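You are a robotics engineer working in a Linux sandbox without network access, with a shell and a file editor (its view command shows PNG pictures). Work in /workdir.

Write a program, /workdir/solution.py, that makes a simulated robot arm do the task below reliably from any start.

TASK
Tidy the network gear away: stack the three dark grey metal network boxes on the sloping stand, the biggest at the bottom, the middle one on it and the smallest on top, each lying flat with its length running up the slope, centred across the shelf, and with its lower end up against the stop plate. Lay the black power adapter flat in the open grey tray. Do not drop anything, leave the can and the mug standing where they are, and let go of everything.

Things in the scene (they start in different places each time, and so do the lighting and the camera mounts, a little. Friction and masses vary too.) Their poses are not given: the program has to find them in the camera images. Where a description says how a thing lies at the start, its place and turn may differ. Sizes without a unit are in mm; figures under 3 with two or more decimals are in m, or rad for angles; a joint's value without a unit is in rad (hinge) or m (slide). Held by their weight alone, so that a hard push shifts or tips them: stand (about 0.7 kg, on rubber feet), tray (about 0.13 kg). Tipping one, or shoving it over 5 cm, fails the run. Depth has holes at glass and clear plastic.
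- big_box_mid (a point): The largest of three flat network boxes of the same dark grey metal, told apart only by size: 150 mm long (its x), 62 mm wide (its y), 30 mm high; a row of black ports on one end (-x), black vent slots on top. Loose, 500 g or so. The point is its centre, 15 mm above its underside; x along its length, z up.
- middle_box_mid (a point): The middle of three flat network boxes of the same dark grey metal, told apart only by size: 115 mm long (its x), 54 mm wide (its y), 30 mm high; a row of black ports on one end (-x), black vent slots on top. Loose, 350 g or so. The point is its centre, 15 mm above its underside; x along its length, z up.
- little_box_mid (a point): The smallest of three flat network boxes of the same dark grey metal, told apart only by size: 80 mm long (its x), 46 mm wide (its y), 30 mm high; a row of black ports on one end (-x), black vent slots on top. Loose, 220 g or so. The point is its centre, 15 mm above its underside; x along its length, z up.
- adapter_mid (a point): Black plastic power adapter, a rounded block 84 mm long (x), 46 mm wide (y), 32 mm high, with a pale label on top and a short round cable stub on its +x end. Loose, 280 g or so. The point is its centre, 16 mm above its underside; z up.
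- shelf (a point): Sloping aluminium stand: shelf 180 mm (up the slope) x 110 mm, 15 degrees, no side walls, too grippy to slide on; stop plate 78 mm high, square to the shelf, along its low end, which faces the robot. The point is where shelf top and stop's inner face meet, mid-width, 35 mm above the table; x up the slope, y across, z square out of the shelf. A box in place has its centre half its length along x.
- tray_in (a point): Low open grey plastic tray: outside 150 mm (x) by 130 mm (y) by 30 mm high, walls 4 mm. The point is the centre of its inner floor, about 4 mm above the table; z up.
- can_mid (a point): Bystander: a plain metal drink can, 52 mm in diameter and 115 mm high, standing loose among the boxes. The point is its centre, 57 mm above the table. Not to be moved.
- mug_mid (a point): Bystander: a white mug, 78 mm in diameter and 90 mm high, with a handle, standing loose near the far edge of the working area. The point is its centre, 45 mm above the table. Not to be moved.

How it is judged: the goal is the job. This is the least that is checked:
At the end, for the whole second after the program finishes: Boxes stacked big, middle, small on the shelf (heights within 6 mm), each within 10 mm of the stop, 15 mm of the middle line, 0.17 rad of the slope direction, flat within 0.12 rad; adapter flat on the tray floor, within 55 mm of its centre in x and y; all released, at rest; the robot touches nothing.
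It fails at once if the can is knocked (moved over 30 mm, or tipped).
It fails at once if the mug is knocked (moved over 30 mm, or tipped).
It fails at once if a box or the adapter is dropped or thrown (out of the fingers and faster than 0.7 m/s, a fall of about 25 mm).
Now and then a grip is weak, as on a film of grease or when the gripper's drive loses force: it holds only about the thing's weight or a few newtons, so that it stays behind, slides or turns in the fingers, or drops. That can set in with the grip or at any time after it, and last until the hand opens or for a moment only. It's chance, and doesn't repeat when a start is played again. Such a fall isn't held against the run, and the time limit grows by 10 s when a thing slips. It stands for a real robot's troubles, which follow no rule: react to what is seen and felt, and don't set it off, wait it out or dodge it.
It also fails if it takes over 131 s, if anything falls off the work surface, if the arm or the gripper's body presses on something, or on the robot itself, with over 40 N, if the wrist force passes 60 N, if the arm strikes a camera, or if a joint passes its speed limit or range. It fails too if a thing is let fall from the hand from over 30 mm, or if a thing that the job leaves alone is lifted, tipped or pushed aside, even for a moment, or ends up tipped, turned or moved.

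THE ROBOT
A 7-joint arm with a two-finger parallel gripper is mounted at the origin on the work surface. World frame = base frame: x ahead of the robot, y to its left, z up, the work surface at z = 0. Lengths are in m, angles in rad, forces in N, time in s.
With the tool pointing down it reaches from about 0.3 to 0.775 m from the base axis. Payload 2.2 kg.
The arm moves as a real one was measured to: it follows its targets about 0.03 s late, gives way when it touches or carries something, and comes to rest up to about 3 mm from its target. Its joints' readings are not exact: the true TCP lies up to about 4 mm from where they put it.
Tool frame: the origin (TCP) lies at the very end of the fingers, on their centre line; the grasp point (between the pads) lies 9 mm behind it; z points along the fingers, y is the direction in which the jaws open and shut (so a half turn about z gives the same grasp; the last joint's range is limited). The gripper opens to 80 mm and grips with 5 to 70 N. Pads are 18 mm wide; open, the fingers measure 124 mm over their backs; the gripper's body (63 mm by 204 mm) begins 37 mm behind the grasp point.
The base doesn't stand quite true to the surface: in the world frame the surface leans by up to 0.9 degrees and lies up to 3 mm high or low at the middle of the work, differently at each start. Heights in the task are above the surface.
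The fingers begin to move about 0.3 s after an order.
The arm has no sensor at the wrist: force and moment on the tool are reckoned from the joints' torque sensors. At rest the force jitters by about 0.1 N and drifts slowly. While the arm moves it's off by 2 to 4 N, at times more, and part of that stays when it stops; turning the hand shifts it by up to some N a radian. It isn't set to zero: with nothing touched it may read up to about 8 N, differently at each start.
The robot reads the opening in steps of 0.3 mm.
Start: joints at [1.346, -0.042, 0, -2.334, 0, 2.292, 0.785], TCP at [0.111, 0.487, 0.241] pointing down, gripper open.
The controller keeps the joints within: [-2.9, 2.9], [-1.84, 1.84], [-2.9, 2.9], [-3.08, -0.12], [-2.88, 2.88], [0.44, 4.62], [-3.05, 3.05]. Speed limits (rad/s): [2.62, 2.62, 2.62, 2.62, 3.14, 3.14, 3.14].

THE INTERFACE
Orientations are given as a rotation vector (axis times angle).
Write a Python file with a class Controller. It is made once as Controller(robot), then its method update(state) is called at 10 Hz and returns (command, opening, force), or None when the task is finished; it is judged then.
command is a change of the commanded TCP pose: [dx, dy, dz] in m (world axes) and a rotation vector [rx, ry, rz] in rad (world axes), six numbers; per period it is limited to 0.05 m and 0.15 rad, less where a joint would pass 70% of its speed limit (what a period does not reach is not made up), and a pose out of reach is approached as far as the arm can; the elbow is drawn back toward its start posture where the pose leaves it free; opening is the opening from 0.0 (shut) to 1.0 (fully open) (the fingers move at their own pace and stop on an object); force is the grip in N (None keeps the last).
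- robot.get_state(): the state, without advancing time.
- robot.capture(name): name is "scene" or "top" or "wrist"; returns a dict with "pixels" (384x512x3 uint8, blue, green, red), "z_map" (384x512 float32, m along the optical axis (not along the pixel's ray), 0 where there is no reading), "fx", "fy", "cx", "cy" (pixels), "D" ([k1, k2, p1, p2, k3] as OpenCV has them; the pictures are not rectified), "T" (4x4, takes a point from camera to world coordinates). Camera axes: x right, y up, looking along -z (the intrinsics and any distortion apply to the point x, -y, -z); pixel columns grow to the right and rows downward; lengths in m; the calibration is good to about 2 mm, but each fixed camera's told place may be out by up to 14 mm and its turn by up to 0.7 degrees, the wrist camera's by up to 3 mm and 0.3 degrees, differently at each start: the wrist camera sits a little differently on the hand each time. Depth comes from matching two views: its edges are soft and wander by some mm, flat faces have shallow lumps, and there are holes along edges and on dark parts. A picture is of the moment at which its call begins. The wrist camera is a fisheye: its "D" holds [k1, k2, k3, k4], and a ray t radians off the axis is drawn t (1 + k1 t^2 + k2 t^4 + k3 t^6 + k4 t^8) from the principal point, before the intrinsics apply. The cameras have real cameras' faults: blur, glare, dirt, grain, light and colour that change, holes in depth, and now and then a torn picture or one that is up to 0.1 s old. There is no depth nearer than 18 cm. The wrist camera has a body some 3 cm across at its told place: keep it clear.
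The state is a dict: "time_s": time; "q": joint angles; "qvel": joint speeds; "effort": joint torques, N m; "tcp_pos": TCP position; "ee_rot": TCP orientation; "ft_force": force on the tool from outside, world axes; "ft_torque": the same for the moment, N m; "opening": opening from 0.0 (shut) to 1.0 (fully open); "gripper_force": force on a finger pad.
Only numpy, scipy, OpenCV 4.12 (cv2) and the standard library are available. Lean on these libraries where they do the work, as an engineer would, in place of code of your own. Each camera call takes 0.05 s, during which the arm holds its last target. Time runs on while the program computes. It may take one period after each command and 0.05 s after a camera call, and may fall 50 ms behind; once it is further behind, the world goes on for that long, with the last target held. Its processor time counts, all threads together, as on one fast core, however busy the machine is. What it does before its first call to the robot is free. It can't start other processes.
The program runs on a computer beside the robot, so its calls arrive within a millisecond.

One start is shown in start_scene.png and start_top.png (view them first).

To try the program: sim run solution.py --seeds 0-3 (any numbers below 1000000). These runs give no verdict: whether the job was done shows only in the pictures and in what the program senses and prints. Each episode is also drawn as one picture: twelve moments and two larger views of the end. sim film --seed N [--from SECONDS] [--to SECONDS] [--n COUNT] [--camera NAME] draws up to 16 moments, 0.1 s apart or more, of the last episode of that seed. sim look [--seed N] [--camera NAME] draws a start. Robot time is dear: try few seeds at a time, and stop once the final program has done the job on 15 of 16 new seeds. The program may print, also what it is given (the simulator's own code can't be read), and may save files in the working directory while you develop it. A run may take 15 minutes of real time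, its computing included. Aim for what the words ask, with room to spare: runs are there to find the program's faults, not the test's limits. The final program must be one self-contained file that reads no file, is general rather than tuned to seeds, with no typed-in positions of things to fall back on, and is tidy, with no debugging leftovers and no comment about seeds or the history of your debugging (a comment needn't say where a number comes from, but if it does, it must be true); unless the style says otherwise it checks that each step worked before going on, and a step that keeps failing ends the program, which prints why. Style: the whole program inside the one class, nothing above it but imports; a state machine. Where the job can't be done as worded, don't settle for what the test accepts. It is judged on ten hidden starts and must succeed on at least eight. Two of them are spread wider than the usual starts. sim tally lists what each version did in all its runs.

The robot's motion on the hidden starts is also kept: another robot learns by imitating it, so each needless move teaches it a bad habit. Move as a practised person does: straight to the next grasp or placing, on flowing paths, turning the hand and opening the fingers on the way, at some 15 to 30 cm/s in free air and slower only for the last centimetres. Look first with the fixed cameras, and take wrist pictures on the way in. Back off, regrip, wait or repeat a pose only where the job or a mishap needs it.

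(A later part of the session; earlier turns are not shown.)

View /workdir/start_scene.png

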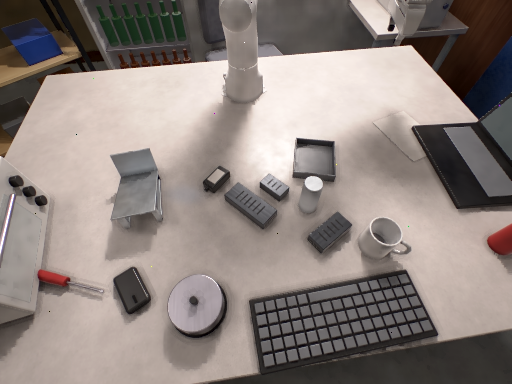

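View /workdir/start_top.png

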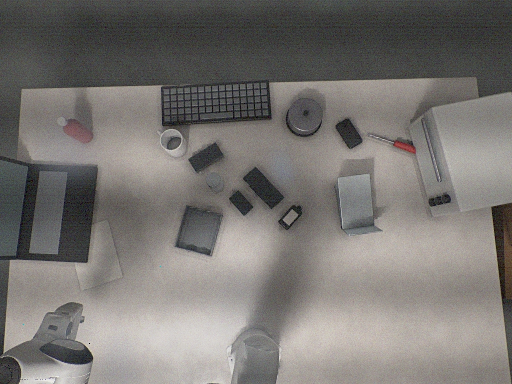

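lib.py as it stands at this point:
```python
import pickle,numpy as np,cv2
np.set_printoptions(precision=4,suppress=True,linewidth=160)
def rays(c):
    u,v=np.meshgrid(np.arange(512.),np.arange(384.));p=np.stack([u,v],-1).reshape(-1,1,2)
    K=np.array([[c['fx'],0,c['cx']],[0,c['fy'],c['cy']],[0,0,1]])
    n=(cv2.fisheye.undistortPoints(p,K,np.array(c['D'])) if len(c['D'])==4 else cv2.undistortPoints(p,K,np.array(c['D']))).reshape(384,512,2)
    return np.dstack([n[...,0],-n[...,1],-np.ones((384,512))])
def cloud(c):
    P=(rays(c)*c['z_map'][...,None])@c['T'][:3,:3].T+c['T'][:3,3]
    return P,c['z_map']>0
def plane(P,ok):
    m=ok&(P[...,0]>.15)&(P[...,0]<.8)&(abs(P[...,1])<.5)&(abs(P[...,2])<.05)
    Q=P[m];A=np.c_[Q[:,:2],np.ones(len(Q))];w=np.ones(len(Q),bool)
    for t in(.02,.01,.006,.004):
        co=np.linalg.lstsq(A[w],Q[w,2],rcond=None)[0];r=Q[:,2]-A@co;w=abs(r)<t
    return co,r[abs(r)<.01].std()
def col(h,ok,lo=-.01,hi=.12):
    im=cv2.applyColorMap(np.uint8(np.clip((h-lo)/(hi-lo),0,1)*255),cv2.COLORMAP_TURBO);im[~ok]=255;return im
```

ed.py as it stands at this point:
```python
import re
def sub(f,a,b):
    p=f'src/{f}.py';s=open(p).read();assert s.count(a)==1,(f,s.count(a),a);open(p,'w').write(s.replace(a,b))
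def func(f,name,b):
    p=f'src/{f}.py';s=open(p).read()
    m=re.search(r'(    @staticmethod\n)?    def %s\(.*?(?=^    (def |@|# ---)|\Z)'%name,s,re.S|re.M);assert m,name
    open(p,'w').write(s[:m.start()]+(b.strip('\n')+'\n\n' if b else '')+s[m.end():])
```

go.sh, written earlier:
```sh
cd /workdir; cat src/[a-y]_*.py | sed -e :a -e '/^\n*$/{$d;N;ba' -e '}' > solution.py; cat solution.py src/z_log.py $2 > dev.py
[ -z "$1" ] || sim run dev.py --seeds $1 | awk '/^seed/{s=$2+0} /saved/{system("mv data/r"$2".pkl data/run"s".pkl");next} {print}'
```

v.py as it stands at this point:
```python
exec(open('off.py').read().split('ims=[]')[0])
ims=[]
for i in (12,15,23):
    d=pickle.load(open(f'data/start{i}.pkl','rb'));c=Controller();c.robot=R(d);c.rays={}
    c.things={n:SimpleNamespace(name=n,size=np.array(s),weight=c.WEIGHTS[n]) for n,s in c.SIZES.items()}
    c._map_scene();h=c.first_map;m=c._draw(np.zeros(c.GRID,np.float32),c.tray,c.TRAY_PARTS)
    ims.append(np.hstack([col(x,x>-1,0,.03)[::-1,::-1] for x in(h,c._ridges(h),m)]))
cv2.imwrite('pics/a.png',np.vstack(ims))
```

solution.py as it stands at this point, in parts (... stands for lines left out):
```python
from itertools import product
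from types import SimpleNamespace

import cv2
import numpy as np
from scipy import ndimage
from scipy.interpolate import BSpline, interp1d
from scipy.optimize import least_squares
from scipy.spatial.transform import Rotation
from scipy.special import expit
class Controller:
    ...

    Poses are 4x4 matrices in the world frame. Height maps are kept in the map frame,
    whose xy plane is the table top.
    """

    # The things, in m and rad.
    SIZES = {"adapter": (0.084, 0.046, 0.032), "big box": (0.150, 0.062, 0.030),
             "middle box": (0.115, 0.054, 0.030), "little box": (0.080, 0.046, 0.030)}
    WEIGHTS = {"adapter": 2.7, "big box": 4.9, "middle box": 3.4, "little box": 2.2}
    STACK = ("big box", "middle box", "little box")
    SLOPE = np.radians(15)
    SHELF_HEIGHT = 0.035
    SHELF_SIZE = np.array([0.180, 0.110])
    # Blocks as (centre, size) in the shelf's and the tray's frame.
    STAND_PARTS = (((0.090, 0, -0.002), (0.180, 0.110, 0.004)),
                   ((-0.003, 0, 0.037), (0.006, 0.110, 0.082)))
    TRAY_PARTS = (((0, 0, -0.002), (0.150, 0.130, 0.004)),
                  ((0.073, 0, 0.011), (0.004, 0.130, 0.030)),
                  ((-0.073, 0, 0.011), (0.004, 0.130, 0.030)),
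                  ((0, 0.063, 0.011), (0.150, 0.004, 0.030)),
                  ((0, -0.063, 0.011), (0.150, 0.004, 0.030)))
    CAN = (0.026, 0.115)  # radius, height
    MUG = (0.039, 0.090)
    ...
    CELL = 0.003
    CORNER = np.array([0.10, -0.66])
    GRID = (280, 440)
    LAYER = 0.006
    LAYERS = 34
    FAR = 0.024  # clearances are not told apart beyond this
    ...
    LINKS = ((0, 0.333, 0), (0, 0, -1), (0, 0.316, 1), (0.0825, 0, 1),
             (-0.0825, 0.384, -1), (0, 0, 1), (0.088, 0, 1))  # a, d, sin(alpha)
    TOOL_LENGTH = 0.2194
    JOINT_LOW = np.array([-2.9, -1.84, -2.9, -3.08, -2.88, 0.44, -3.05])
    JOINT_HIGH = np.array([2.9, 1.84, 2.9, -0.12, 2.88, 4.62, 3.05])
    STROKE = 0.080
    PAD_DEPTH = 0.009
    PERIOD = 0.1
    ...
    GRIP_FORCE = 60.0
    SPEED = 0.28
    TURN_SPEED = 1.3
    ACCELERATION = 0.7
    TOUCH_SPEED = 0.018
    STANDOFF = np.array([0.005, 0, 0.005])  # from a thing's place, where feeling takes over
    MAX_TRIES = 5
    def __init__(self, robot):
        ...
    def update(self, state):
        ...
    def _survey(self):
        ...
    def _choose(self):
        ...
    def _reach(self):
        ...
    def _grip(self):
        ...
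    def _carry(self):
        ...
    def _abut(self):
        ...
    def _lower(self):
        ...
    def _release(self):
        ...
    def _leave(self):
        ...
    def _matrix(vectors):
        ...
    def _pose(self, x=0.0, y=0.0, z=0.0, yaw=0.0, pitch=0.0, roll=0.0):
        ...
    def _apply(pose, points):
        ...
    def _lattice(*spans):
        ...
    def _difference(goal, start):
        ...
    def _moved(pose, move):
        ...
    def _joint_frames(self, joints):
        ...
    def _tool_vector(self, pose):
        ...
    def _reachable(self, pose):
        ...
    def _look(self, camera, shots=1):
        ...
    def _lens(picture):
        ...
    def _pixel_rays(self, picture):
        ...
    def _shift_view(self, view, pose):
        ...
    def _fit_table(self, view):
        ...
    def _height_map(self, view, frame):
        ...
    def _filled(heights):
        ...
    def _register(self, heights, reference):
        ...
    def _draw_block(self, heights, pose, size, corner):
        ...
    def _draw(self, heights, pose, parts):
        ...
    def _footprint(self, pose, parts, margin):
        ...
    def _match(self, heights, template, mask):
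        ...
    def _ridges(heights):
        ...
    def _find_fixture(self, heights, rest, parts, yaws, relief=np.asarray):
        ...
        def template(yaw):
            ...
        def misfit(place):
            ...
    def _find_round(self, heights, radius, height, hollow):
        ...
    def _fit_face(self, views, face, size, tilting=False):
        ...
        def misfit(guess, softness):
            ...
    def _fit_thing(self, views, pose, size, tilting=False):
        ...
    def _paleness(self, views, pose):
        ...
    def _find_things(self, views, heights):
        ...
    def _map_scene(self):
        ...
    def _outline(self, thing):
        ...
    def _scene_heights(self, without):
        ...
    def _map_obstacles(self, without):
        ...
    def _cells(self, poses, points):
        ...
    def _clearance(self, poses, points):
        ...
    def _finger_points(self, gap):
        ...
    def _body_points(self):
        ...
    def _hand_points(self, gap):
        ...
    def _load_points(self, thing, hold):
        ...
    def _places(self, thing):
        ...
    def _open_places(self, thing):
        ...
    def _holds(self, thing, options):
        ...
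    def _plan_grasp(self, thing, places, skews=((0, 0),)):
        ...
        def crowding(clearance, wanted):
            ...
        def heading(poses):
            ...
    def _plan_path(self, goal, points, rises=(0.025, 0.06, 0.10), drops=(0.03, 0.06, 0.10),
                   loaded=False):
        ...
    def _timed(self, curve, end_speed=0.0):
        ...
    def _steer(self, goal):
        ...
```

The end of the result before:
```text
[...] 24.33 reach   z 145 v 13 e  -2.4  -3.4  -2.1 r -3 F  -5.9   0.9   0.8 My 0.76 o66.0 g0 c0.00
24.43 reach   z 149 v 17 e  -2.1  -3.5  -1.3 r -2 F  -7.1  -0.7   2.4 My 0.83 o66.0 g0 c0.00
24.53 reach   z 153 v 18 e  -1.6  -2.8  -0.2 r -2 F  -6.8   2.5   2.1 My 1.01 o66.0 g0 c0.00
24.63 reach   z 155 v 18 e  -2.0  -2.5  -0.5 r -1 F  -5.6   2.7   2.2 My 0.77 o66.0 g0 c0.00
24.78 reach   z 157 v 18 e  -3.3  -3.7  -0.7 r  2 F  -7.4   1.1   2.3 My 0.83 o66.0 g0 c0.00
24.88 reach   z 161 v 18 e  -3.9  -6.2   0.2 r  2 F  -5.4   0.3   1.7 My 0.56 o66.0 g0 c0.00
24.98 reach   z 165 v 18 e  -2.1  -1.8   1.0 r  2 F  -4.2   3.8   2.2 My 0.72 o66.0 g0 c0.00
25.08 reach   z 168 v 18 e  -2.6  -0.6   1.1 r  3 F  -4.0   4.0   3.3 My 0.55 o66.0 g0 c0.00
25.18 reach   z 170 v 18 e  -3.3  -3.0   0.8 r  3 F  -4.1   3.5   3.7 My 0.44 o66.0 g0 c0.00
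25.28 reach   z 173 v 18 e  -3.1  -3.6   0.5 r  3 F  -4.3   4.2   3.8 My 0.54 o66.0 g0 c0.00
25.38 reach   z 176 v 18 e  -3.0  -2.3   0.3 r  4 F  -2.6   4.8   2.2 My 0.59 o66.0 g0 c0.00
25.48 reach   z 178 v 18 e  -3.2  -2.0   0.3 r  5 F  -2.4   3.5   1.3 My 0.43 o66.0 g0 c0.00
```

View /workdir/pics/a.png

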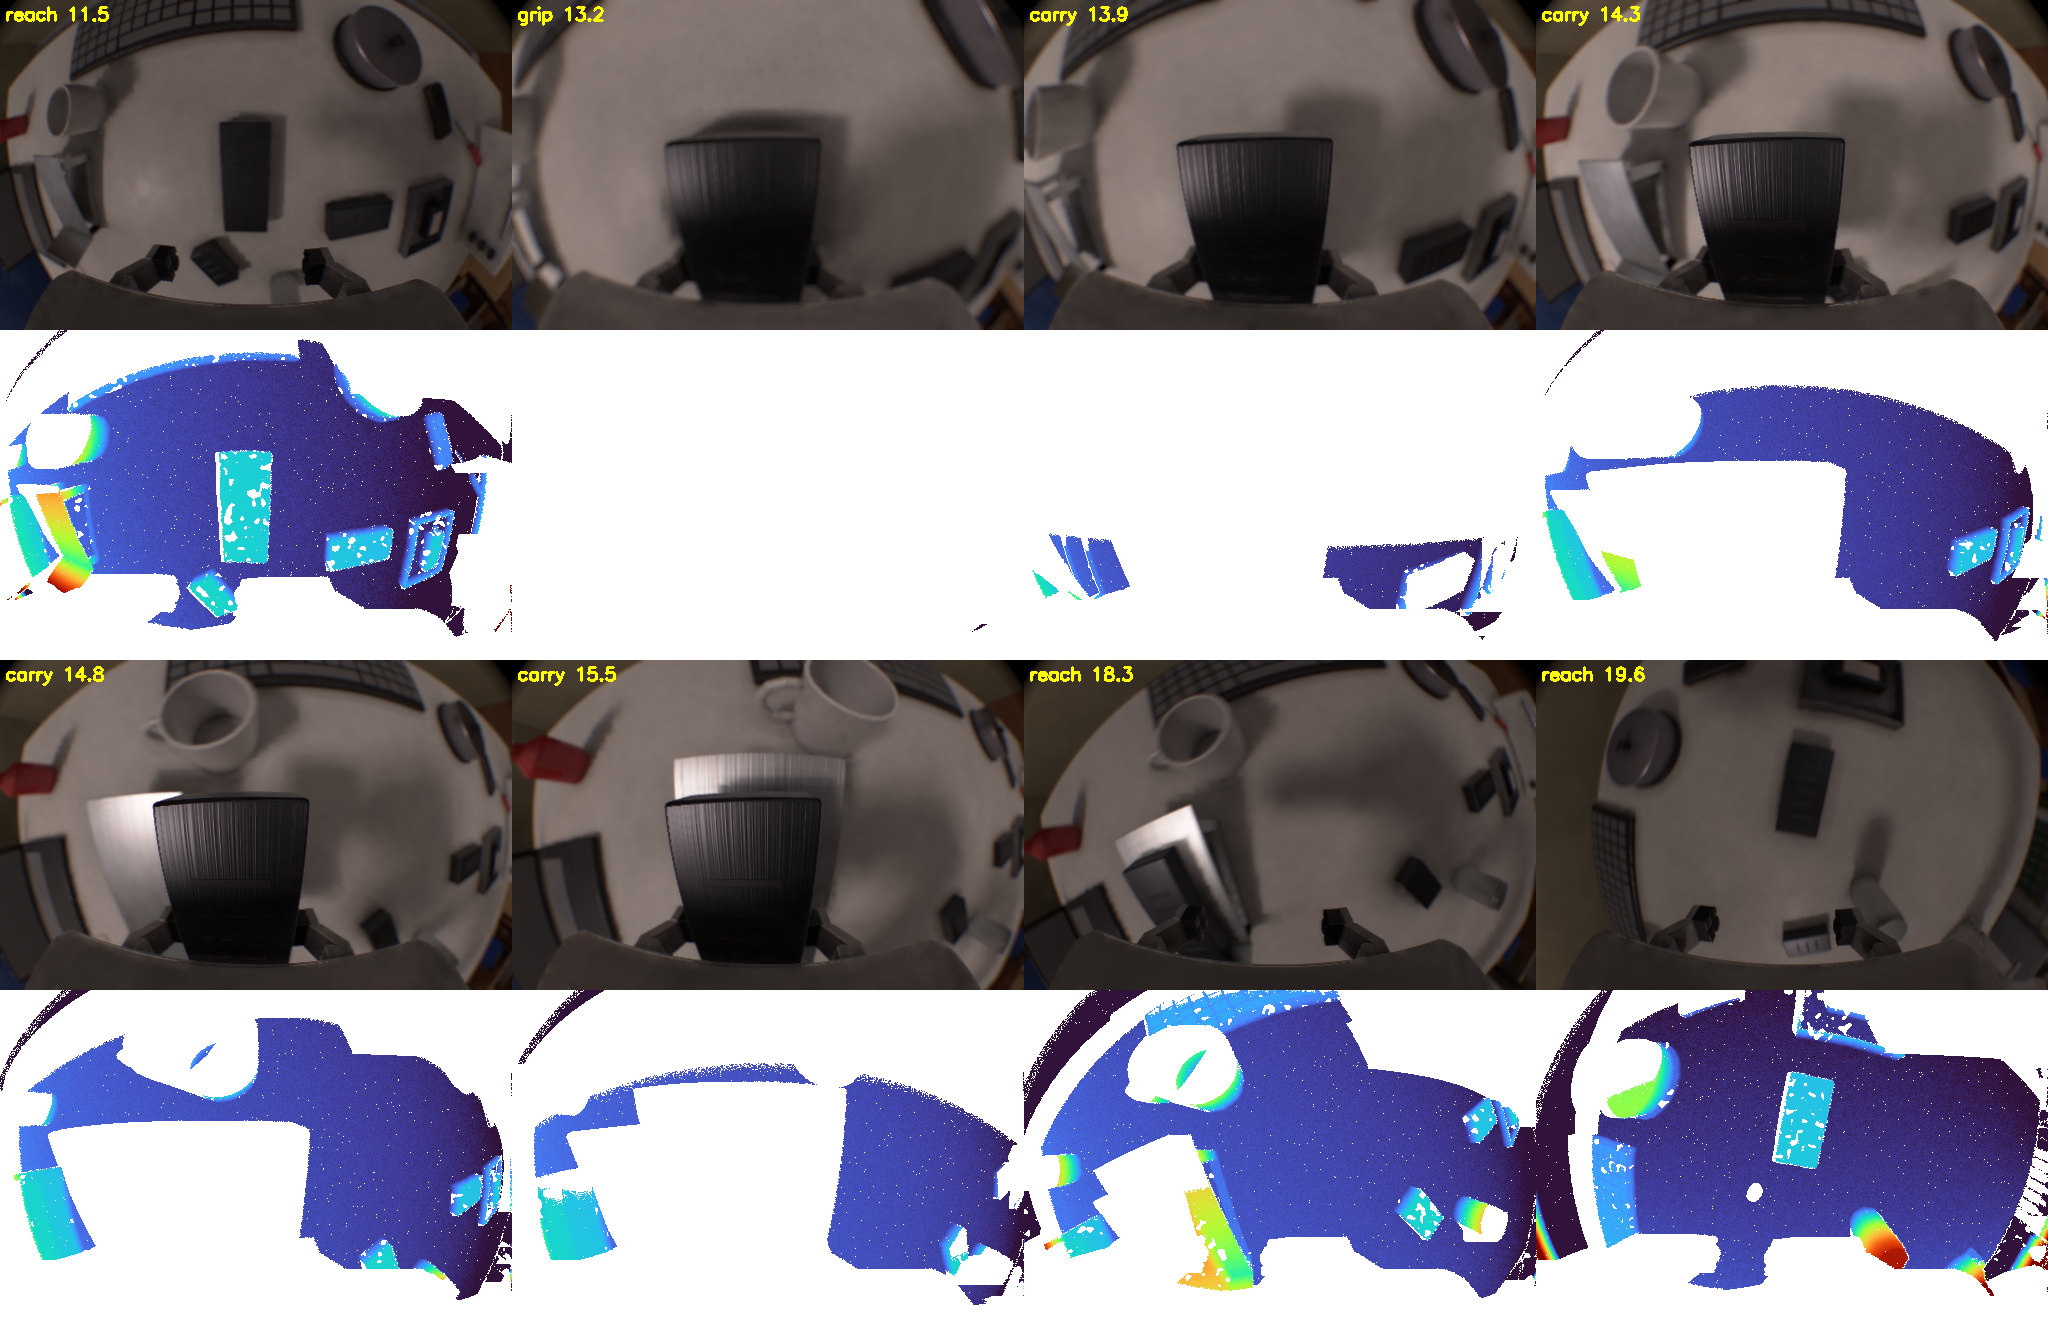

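```bash
cd /workdir; cat > ol.py <<'E'
from lib import *
import sys,time
exec(open('solution.py').read())
class One:
    def capture(s,n): return s.p
c=Controller(One())
def view(cam,pic): c.robot.p=pic;return c._look(cam)
def proj(pic,P,T=None):
    q=c._apply(np.linalg.inv(pic['T'] if T is None else T),P)*[1,-1,-1];K,D=c._lens(pic)
    return (cv2.fisheye if len(D)==4 else cv2).projectPoints(q[:,None].copy(),np.zeros(3),np.zeros(3),K,D)[0][:,0]
def rect(pose,size,z):
    k=np.array([[1,1],[1,-1],[-1,-1],[-1,1],[1,1]])*np.array(size[:2])/2
    p=np.vstack([np.linspace(a,b,9) for a,b in zip(k,k[1:])]);return c._apply(pose,np.c_[p,np.full(len(p),z)])
def crop(pic,P,T=None,S=300,hi=.04,table=np.eye(4)):
    uv=proj(pic,P,T);m=(uv.max(0)+uv.min(0))/2;k=S/(np.ptp(uv,axis=0).max()*1.35);M=np.array([[k,0,S/2-k*m[0]],[0,k,S/2-k*m[1]]])
    Q,ok=cloud(pic if T is None else dict(pic,T=T));o=[];h=c._apply(np.linalg.inv(table),Q.reshape(-1,3))[:,2].reshape(384,512)
    for n,im in enumerate((pic['pixels'],col(h,ok,-.005,hi))):
        im=cv2.warpAffine(im,M,(S,S),flags=cv2.INTER_CUBIC if n==0 else 0)
        if n==0: im=cv2.normalize(np.sqrt(np.float32(im)),None,0,255,cv2.NORM_MINMAX).astype(np.uint8)
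        for p in uv@M[:,:2].T+M[:,2]: cv2.circle(im,(round(p[0]),round(p[1])),1,(255,0,255),-1)
        o.append(im)
    return np.vstack(o)
def sheet(ims,n=6):
    ims=ims+[ims[0]*0]*(-len(ims)%n);cv2.imwrite('pics/a.png',np.vstack([np.hstack(ims[k:k+n]) for k in range(0,len(ims),n)]))
E
cat > v.py <<'E'
from ol import *
ims=[]
for s in(5,6):
    P=pickle.load(open(f'data/run{s}.pkl','rb'))['pics']
    for p,n in zip(P,P[1:]):
        if n['state']=='grip' and (s==5 or p['thing'][0] in'ab'):
            sz=c.SIZES[p['thing']];f=c._fit_face([view('wrist',p['pic'])],n['poses'][p['thing']]@c._pose(z=sz[2]/2),sz)
            print(p['thing'],(f[1]-sz[:2])*1e3);ims.append(crop(p['pic'],rect(f[0],sz,0),table=p['table']))
d=pickle.load(open('data/start12.pkl','rb'))
class R:
    def capture(s,n): return d[n+'0']
c2=Controller(R());c2._map_scene();c.corrections=c2.corrections
for cam in('top','scene'):
    for n in('big box','middle box','shelf'):
        sz=c.SIZES.get(n,c.SHELF_SIZE);face=c2.shelf@c._pose(.09) if n=='shelf' else c2.things[n].pose@c._pose(z=.015)
        f=c._fit_face([view(cam,d[cam+'0'])],face,sz);print(cam,n,(f[1]-sz[:2])*1e3,(np.linalg.inv(face)@f[0])[:3,3]*1e3)
        ims.append(crop(d[cam+'0'],rect(f[0],sz,0),c.corrections[cam]@d[cam+'0']['T'],table=c2.table,hi=.11 if n=='shelf' else .04))
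sheet(ims)
E
python3 v.py
```

View /workdir/pics/a.png

```text
adapter [-2.1817 -0.2013]
big box [-1.4328  1.109 ]
middle box [-0.9044  1.6627]
little box [-1.1309  0.6016]
adapter [-3.3663 -0.4192]
big box [-0.7207  0.9567]
top big box [-2.6046 -1.2443] [-2.4196 -1.2447 -0.2172]
top middle box [-1.52   -0.7329] [1.4328 2.2465 0.1087]
top shelf [ 2.7234 -6.1056] [-6.5847  4.6643  0.6948]
scene big box [-1.2174 -0.9896] [1.203  0.197  0.0705]
scene middle box [-2.5802 -0.968 ] [-1.9736 -2.6936 -0.0656]
scene shelf [ 6.9469 -1.1306] [-5.6558  3.1392 -1.0169]
```

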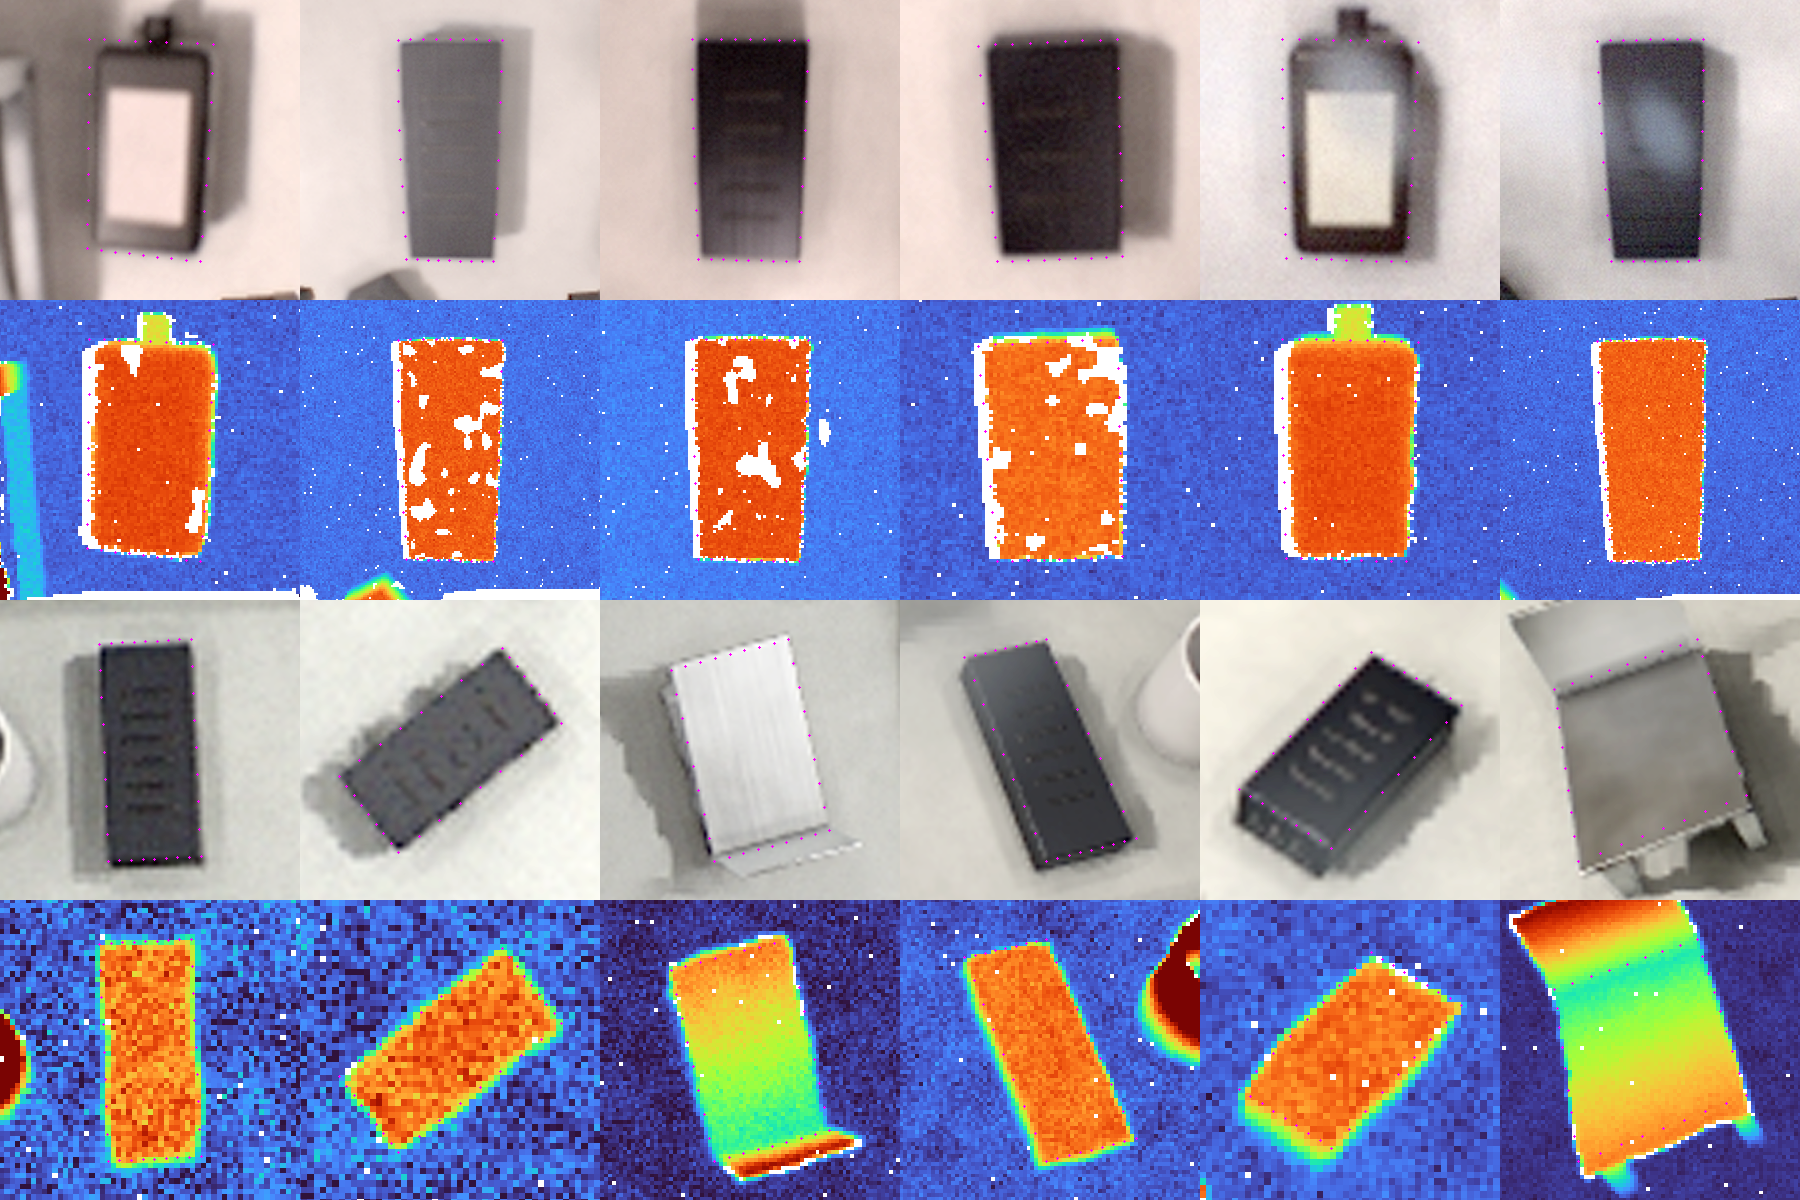

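```bash
cd /workdir; cat > src/d_see2.py <<'E'
    def _gradients(self, picture, camera):
        """A picture's brightness gradient as a pinhole camera at that pose would see it."""
        lens, distortion = self._lens(picture)
        model = cv2.fisheye if len(distortion) == 4 else cv2
        maps = model.initUndistortRectifyMap(lens, distortion, np.eye(3), lens,
                                             picture["z_map"].shape[::-1], cv2.CV_32FC1)
        grey = np.float32(cv2.cvtColor(picture["pixels"], cv2.COLOR_BGR2GRAY))
        grey = np.log(cv2.GaussianBlur(cv2.remap(grey, *maps, cv2.INTER_LINEAR), (0, 0), 0.9) + 20)
        return SimpleNamespace(
            image=np.dstack([cv2.Sobel(grey, -1, 1, 0), cv2.Sobel(grey, -1, 0, 1)]) / 8,
            projection=lens * [1, -1, -1] @ np.linalg.inv(camera)[:3], eye=camera[:3, 3])

    @staticmethod
    def _pieces(lines):
        """Lines cut into short pieces, each a row of five points."""
        pieces = []
        for start, end in np.asarray(lines, np.float32):
            count = max(round(float(np.linalg.norm(end - start)) / 0.022), 1)
            pieces.append(np.linspace(start, end, 5 * count + 2)[1:-1].reshape(count, 5, 3))
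        return np.float32(np.vstack(pieces))

    def _block_edges(self, size):
        corners = self._lattice(*[(-1, 1, 2)] * 3)
        return self._pieces([np.array([a, b]) * size / 2 for a, b in combinations(corners, 2)
                             if a @ b == 1])

    def _stand_edges(self):
        profile = np.array([(self.SHELF_SIZE[0], 0, 0), (0, 0, 0), (0, 0, self.STOP_HEIGHT)])
        left, right = (profile + [0, side * self.SHELF_SIZE[1] / 2, 0] for side in (1, -1))
        return self._pieces([*zip(left, right), *zip(left, left[1:]), *zip(right, right[1:])])

    def _hidden(self, eye, points, blocks):
        """Which points lie behind any of some blocks, each a pose and a size."""
        hidden = np.zeros(len(points), bool)
        for pose, size in blocks:
            inverse, half = np.linalg.inv(pose), np.asarray(size) / 2
            start = self._apply(inverse, eye[None])
            along = self._apply(inverse, points) - start + 1e-9
            ends = np.array([(-half - start) / along, (half - start) / along])
            hidden |= np.maximum(ends.min(0).max(1), 0) < np.minimum(ends.max(0).min(1), 1)
        return hidden

    def _edge_scores(self, gradients, edges, poses, blocks):
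        """How well edges match the picture at each of some poses, from 0 to 1.

        Only the pieces that are in sight at the middle pose count.
        """
        points = self._apply(poses[len(poses) // 2], edges.reshape(-1, 3))
        u, v, depth = self._apply(gradients.projection, points).T
        rows, columns = gradients.image.shape[:2]
        shown = (u > 0) & (u < columns * depth) & (v > 0) & (v < rows * depth)
        shown &= ~self._hidden(gradients.eye, points, blocks)
        edges = edges[shown.reshape(-1, 5).all(1)]
        if len(edges) < 4:
            return np.zeros(len(poses))
        pixels = self._apply(gradients.projection @ poses, edges.reshape(-1, 3))
        pixels = pixels[..., :2] / np.maximum(pixels[..., 2:], 1e-3)
        slopes = cv2.remap(gradients.image, pixels, None, cv2.INTER_LINEAR)
        slopes = sum(slopes[:, k::5] for k in range(5)) / 5
        du, dv = np.moveaxis(pixels[:, 4::5] - pixels[:, ::5], -1, 0)
        across = np.abs(slopes[..., 0] * dv - slopes[..., 1] * du) / (np.hypot(du, dv) + 1)
        return (across / (across + 0.05)).mean(1)

    def _hand_blocks(self, tool):
        """The parts of the hand that stand in the wrist camera's sight."""
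        fingers = [(tool @ self._pose(0, side * (self.opening / 2 + 0.013), -0.023),
                    (0.026, 0.028, 0.052)) for side in (-1, 1)]
        return fingers + [(tool @ self._pose(z=-0.085), (0.044, 0.21, 0.084))]

E
python3 - <<'E'
from ed import *
sub('a_head','import product','import combinations, product')
sub('a_head','    SHELF_SIZE','    STOP_HEIGHT = 0.078\n    SHELF_SIZE')
E
bash go.sh; cat > v.py <<'E'
from ol import *
ims=[];E=c._stand_edges();np.set_printoptions(precision=1)
g=c._lattice((-.012,.012,17),(-.012,.012,17),(0,0,1),(-.06,.06,9),(0,0,1),(0,0,1));G=c._matrix(g)
rest=c._pose(x=-.075,z=.035,pitch=-c.SLOPE)
for s in(5,6):
    P=pickle.load(open(f'data/run{s}.pkl','rb'))['pics']
    for p,n in zip(P,P[1:]):
        if p['state']=='carry' and n['state']!='carry' and p['thing']!='adapter':
            sz=np.array(c.SIZES[p['thing']]);c.opening=sz[1];t=time.time()
            gr=c._gradients(p['pic'],p['pic']['T']);poses=p['shelf']@np.linalg.inv(rest)@G@rest
            bl=c._hand_blocks(p['tool'])+[(p['tool']@np.linalg.inv(p['hold']),sz+.008)]+[(v,np.array(c.SIZES[k])+.006) for k,v in p['poses'].items() if k!=p['thing']]
            sc=c._edge_scores(gr,E,poses,bl);k=sc.argmax();print(s,p['thing'],g[k,:4]*1e3,'%.2f %.2f'%(sc[k],np.median(sc)),time.time()-t)
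            pts=c._apply(poses[k],E.reshape(-1,3)).astype(float);ims.append(crop(p['pic'],pts[~c._hidden(gr.eye,pts,bl)])[:300])
for i in range(12,42):
  d=pickle.load(open(f'data/start{i}.pkl','rb'))
  class R:
    def capture(s,n): return d[n+'0']
  c2=Controller(R());c2.rays=c.rays;c2._map_scene();print(i,end=' ')
  for cam in('top','scene'):
    T=c2.corrections[cam]@d[cam+'0']['T'];gr=c._gradients(d[cam+'0'],T);poses=c2.shelf@np.linalg.inv(rest)@G@rest
    sc=c._edge_scores(gr,E,poses,[]);k=sc.argmax();print(g[k,[0,1,3]]*1e3,'%.2f %.2f'%(sc[k],np.median(sc)),end=' ')
    if i<21: ims.append(crop(d[cam+'0'],c._apply(poses[k],E.reshape(-1,3)[::2]).astype(float),T)[:300])
    o=[]
    for n in c.STACK:
        t=c2.things[n];sc=c._edge_scores(gr,c._block_edges(t.size),t.pose@G,[(t.pose,t.size-.002)]);o.append(((t.pose@G[sc.argmax()])-t.pose)[:3,3]@c2.shelf[:3,:2]*1e3)
    print('box',np.mean(o,0),end=' | ')
  print()
sheet(ims)
E
python3 v.py
```

View /workdir/pics/a.png

```text
5 big box [  0.  -3.   0. -15.] 0.51 0.08 0.014058828353881836
5 middle box [-4.5 -4.5  0.   0. ] 0.44 0.09 0.015096426010131836
5 little box [-4.5 -4.5  0.   0. ] 0.46 0.13 0.017598390579223633
6 big box [ 3.  10.5  0.  15. ] 0.40 0.05 0.011863946914672852
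6 middle box [-7.5 10.5  0.   0. ] 0.53 0.17 0.017042160034179688
6 little box [-7.5  9.   0.   0. ] 0.38 0.09 0.018802165985107422
12 [  0.   6. -15.] 0.51 0.31 box [-3.5  1.7] | [1.5 4.5 0. ] 0.53 0.27 box [ 5.1 -0.3] | 
13 [-6.   7.5  0. ] 0.46 0.27 box [-4.4 -0.6] | [1.5 4.5 0. ] 0.56 0.33 box [ 2.3 -0.7] | 
14 [-4.5  6.   0. ] 0.55 0.31 box [-3.9  1.5] | [12.  6.  0.] 0.66 0.32 box [0.3 0.8] | 
15 [-9.  6.  0.] 0.49 0.30 box [-5.4  1.8] | [ 1.5  3.  15. ] 0.59 0.33 box [ 3.2 -0.8] | 
16 [ 3.  -7.5  0. ] 0.40 0.22 box [-2.8  0.7] | [  1.5  -6.  -15. ] 0.56 0.36 box [2.3 0.7] | 
17 [-1.5  7.5  0. ] 0.47 0.24 box [-3.1 -0.3] | [ 1.5  7.5 15. ] 0.54 0.32 box [3.7 1.6] | 
18 [ -6.    4.5 -15. ] 0.52 0.34 box [-3.9  0.6] | [6.  4.5 0. ] 0.65 0.36 box [1.9 0.3] | 
19 [-4.5 -7.5 15. ] 0.36 0.20 box [-4.9 -0.6] | [10.5 -6.  15. ] 0.49 0.30 box [1.5 0.3] | 
20 [1.5 7.5 0. ] 0.69 0.40 box [-3.4  0.8] | [ 6.   7.5 30. ] 0.59 0.32 box [ 2.7 -1.5] | 
21 [ -9.  -6. -30.] 0.52 0.30 box [-3.7 -0.3] | [  1.5 -10.5 -30. ] 0.62 0.36 box [ 2.5 -1. ] | 
22 [ -4.5   9.  -30. ] 0.40 0.25 box [-4.5 -1.4] | [ 0.  6. 15.] 0.53 0.35 box [ 6.  -2.3] | 
23 [ -6.  -9. -15.] 0.36 0.24 box [-4.6  0.6] | [  1.5  -7.5 -45. ] 0.59 0.36 box [ 3.8 -0.4] | 
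24 [-9.  6. 15.] 0.39 0.26 box [-3.9  0.7] | [0.  4.5 0. ] 0.45 0.27 box [ 5.7 -1.6] | 
25 [-12.    4.5   0. ] 0.55 0.30 box [-4.9 -0.2] | [6.  7.5 0. ] 0.58 0.34 box [4.  0.4] | 
26 [ -9.   -7.5 -30. ] 0.56 0.33 box [-2.9  0.4] | [  3.  -10.5 -30. ] 0.60 0.41 box [ 0.4 -0.6] | 
27 [  1.5   4.5 -15. ] 0.54 0.34 box [-5.5  1. ] | [ 10.5   4.5 -15. ] 0.52 0.33 box [ 1.1 -0.5] | 
28 [-10.5   3.  -15. ] 0.54 0.30 box [-6.5 -0.3] | [ 0.  6. 15.] 0.61 0.30 box [3.8 0.4] | 
29 [-9.   4.5  0. ] 0.39 0.26 box [-4.7 -1.5] | [-1.5  6.  30. ] 0.42 0.26 box [ 2.7 -0.4] | 
30 [  0.    4.5 -30. ] 0.48 0.28 box [-4.5  2.8] | [ 1.5  4.5 15. ] 0.67 0.37 box [3.5 1.3] | 
31 [-1.5  7.5 15. ] 0.63 0.38 box [-2.8  1.3] | [ 3.  9. 30.] 0.65 0.34 box [ 4.9 -0.8] | 
32 [-4.5 -7.5  0. ] 0.49 0.27 box [-4.1 -1. ] | [  1.5 -10.5   0. ] 0.57 0.30 box [2.3 0.7] | 
33 [ -1.5   6.  -15. ] 0.51 0.34 box [-3.2 -1.1] | [ 3.   7.5 15. ] 0.61 0.32 box [3.6 1.2] | 
34 [ -7.5  -6.  -15. ] 0.44 0.29 box [-4.6 -0.2] | [ -3.   -4.5 -15. ] 0.45 0.32 box [1.9 0.6] | 
35 [-1.5 -6.  15. ] 0.47 0.28 box [-2.8  0.3] | [  3.   -7.5 -30. ] 0.64 0.41 box [ 0.8 -0.7] | 
36 [ -6. -12. -15.] 0.37 0.27 box [-8.2  2. ] | [ 1.5 -6.   0. ] 0.59 0.40 box [ 2.8 -0.5] | 
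37 [-9.  6. 15.] 0.47 0.28 box [-5.9  0.4] | [ 1.5  4.5 15. ] 0.52 0.32 box [ 5.  -0.6] | 
38 [  0.  -10.5  15. ] 0.36 0.23 box [-5.   0.6] | [ 9.  -7.5  0. ] 0.60 0.36 box [1.6 0.8] | 
39 [-12.   3. -15.] 0.51 0.31 box [-8.  -0.3] | [  6.   6. -15.] 0.62 0.32 box [3.6 0.9] | 
40 [-4.5  4.5 30. ] 0.43 0.29 box [-3.7 -1.3] | [3. 6. 0.] 0.61 0.36 box [4.4 0.5] | 
41 [-4.5  4.5  0. ] 0.45 0.23 box [-4.9  0.6] | [10.5  4.5  0. ] 0.53 0.30 box [ 2.4 -0.1] |
```

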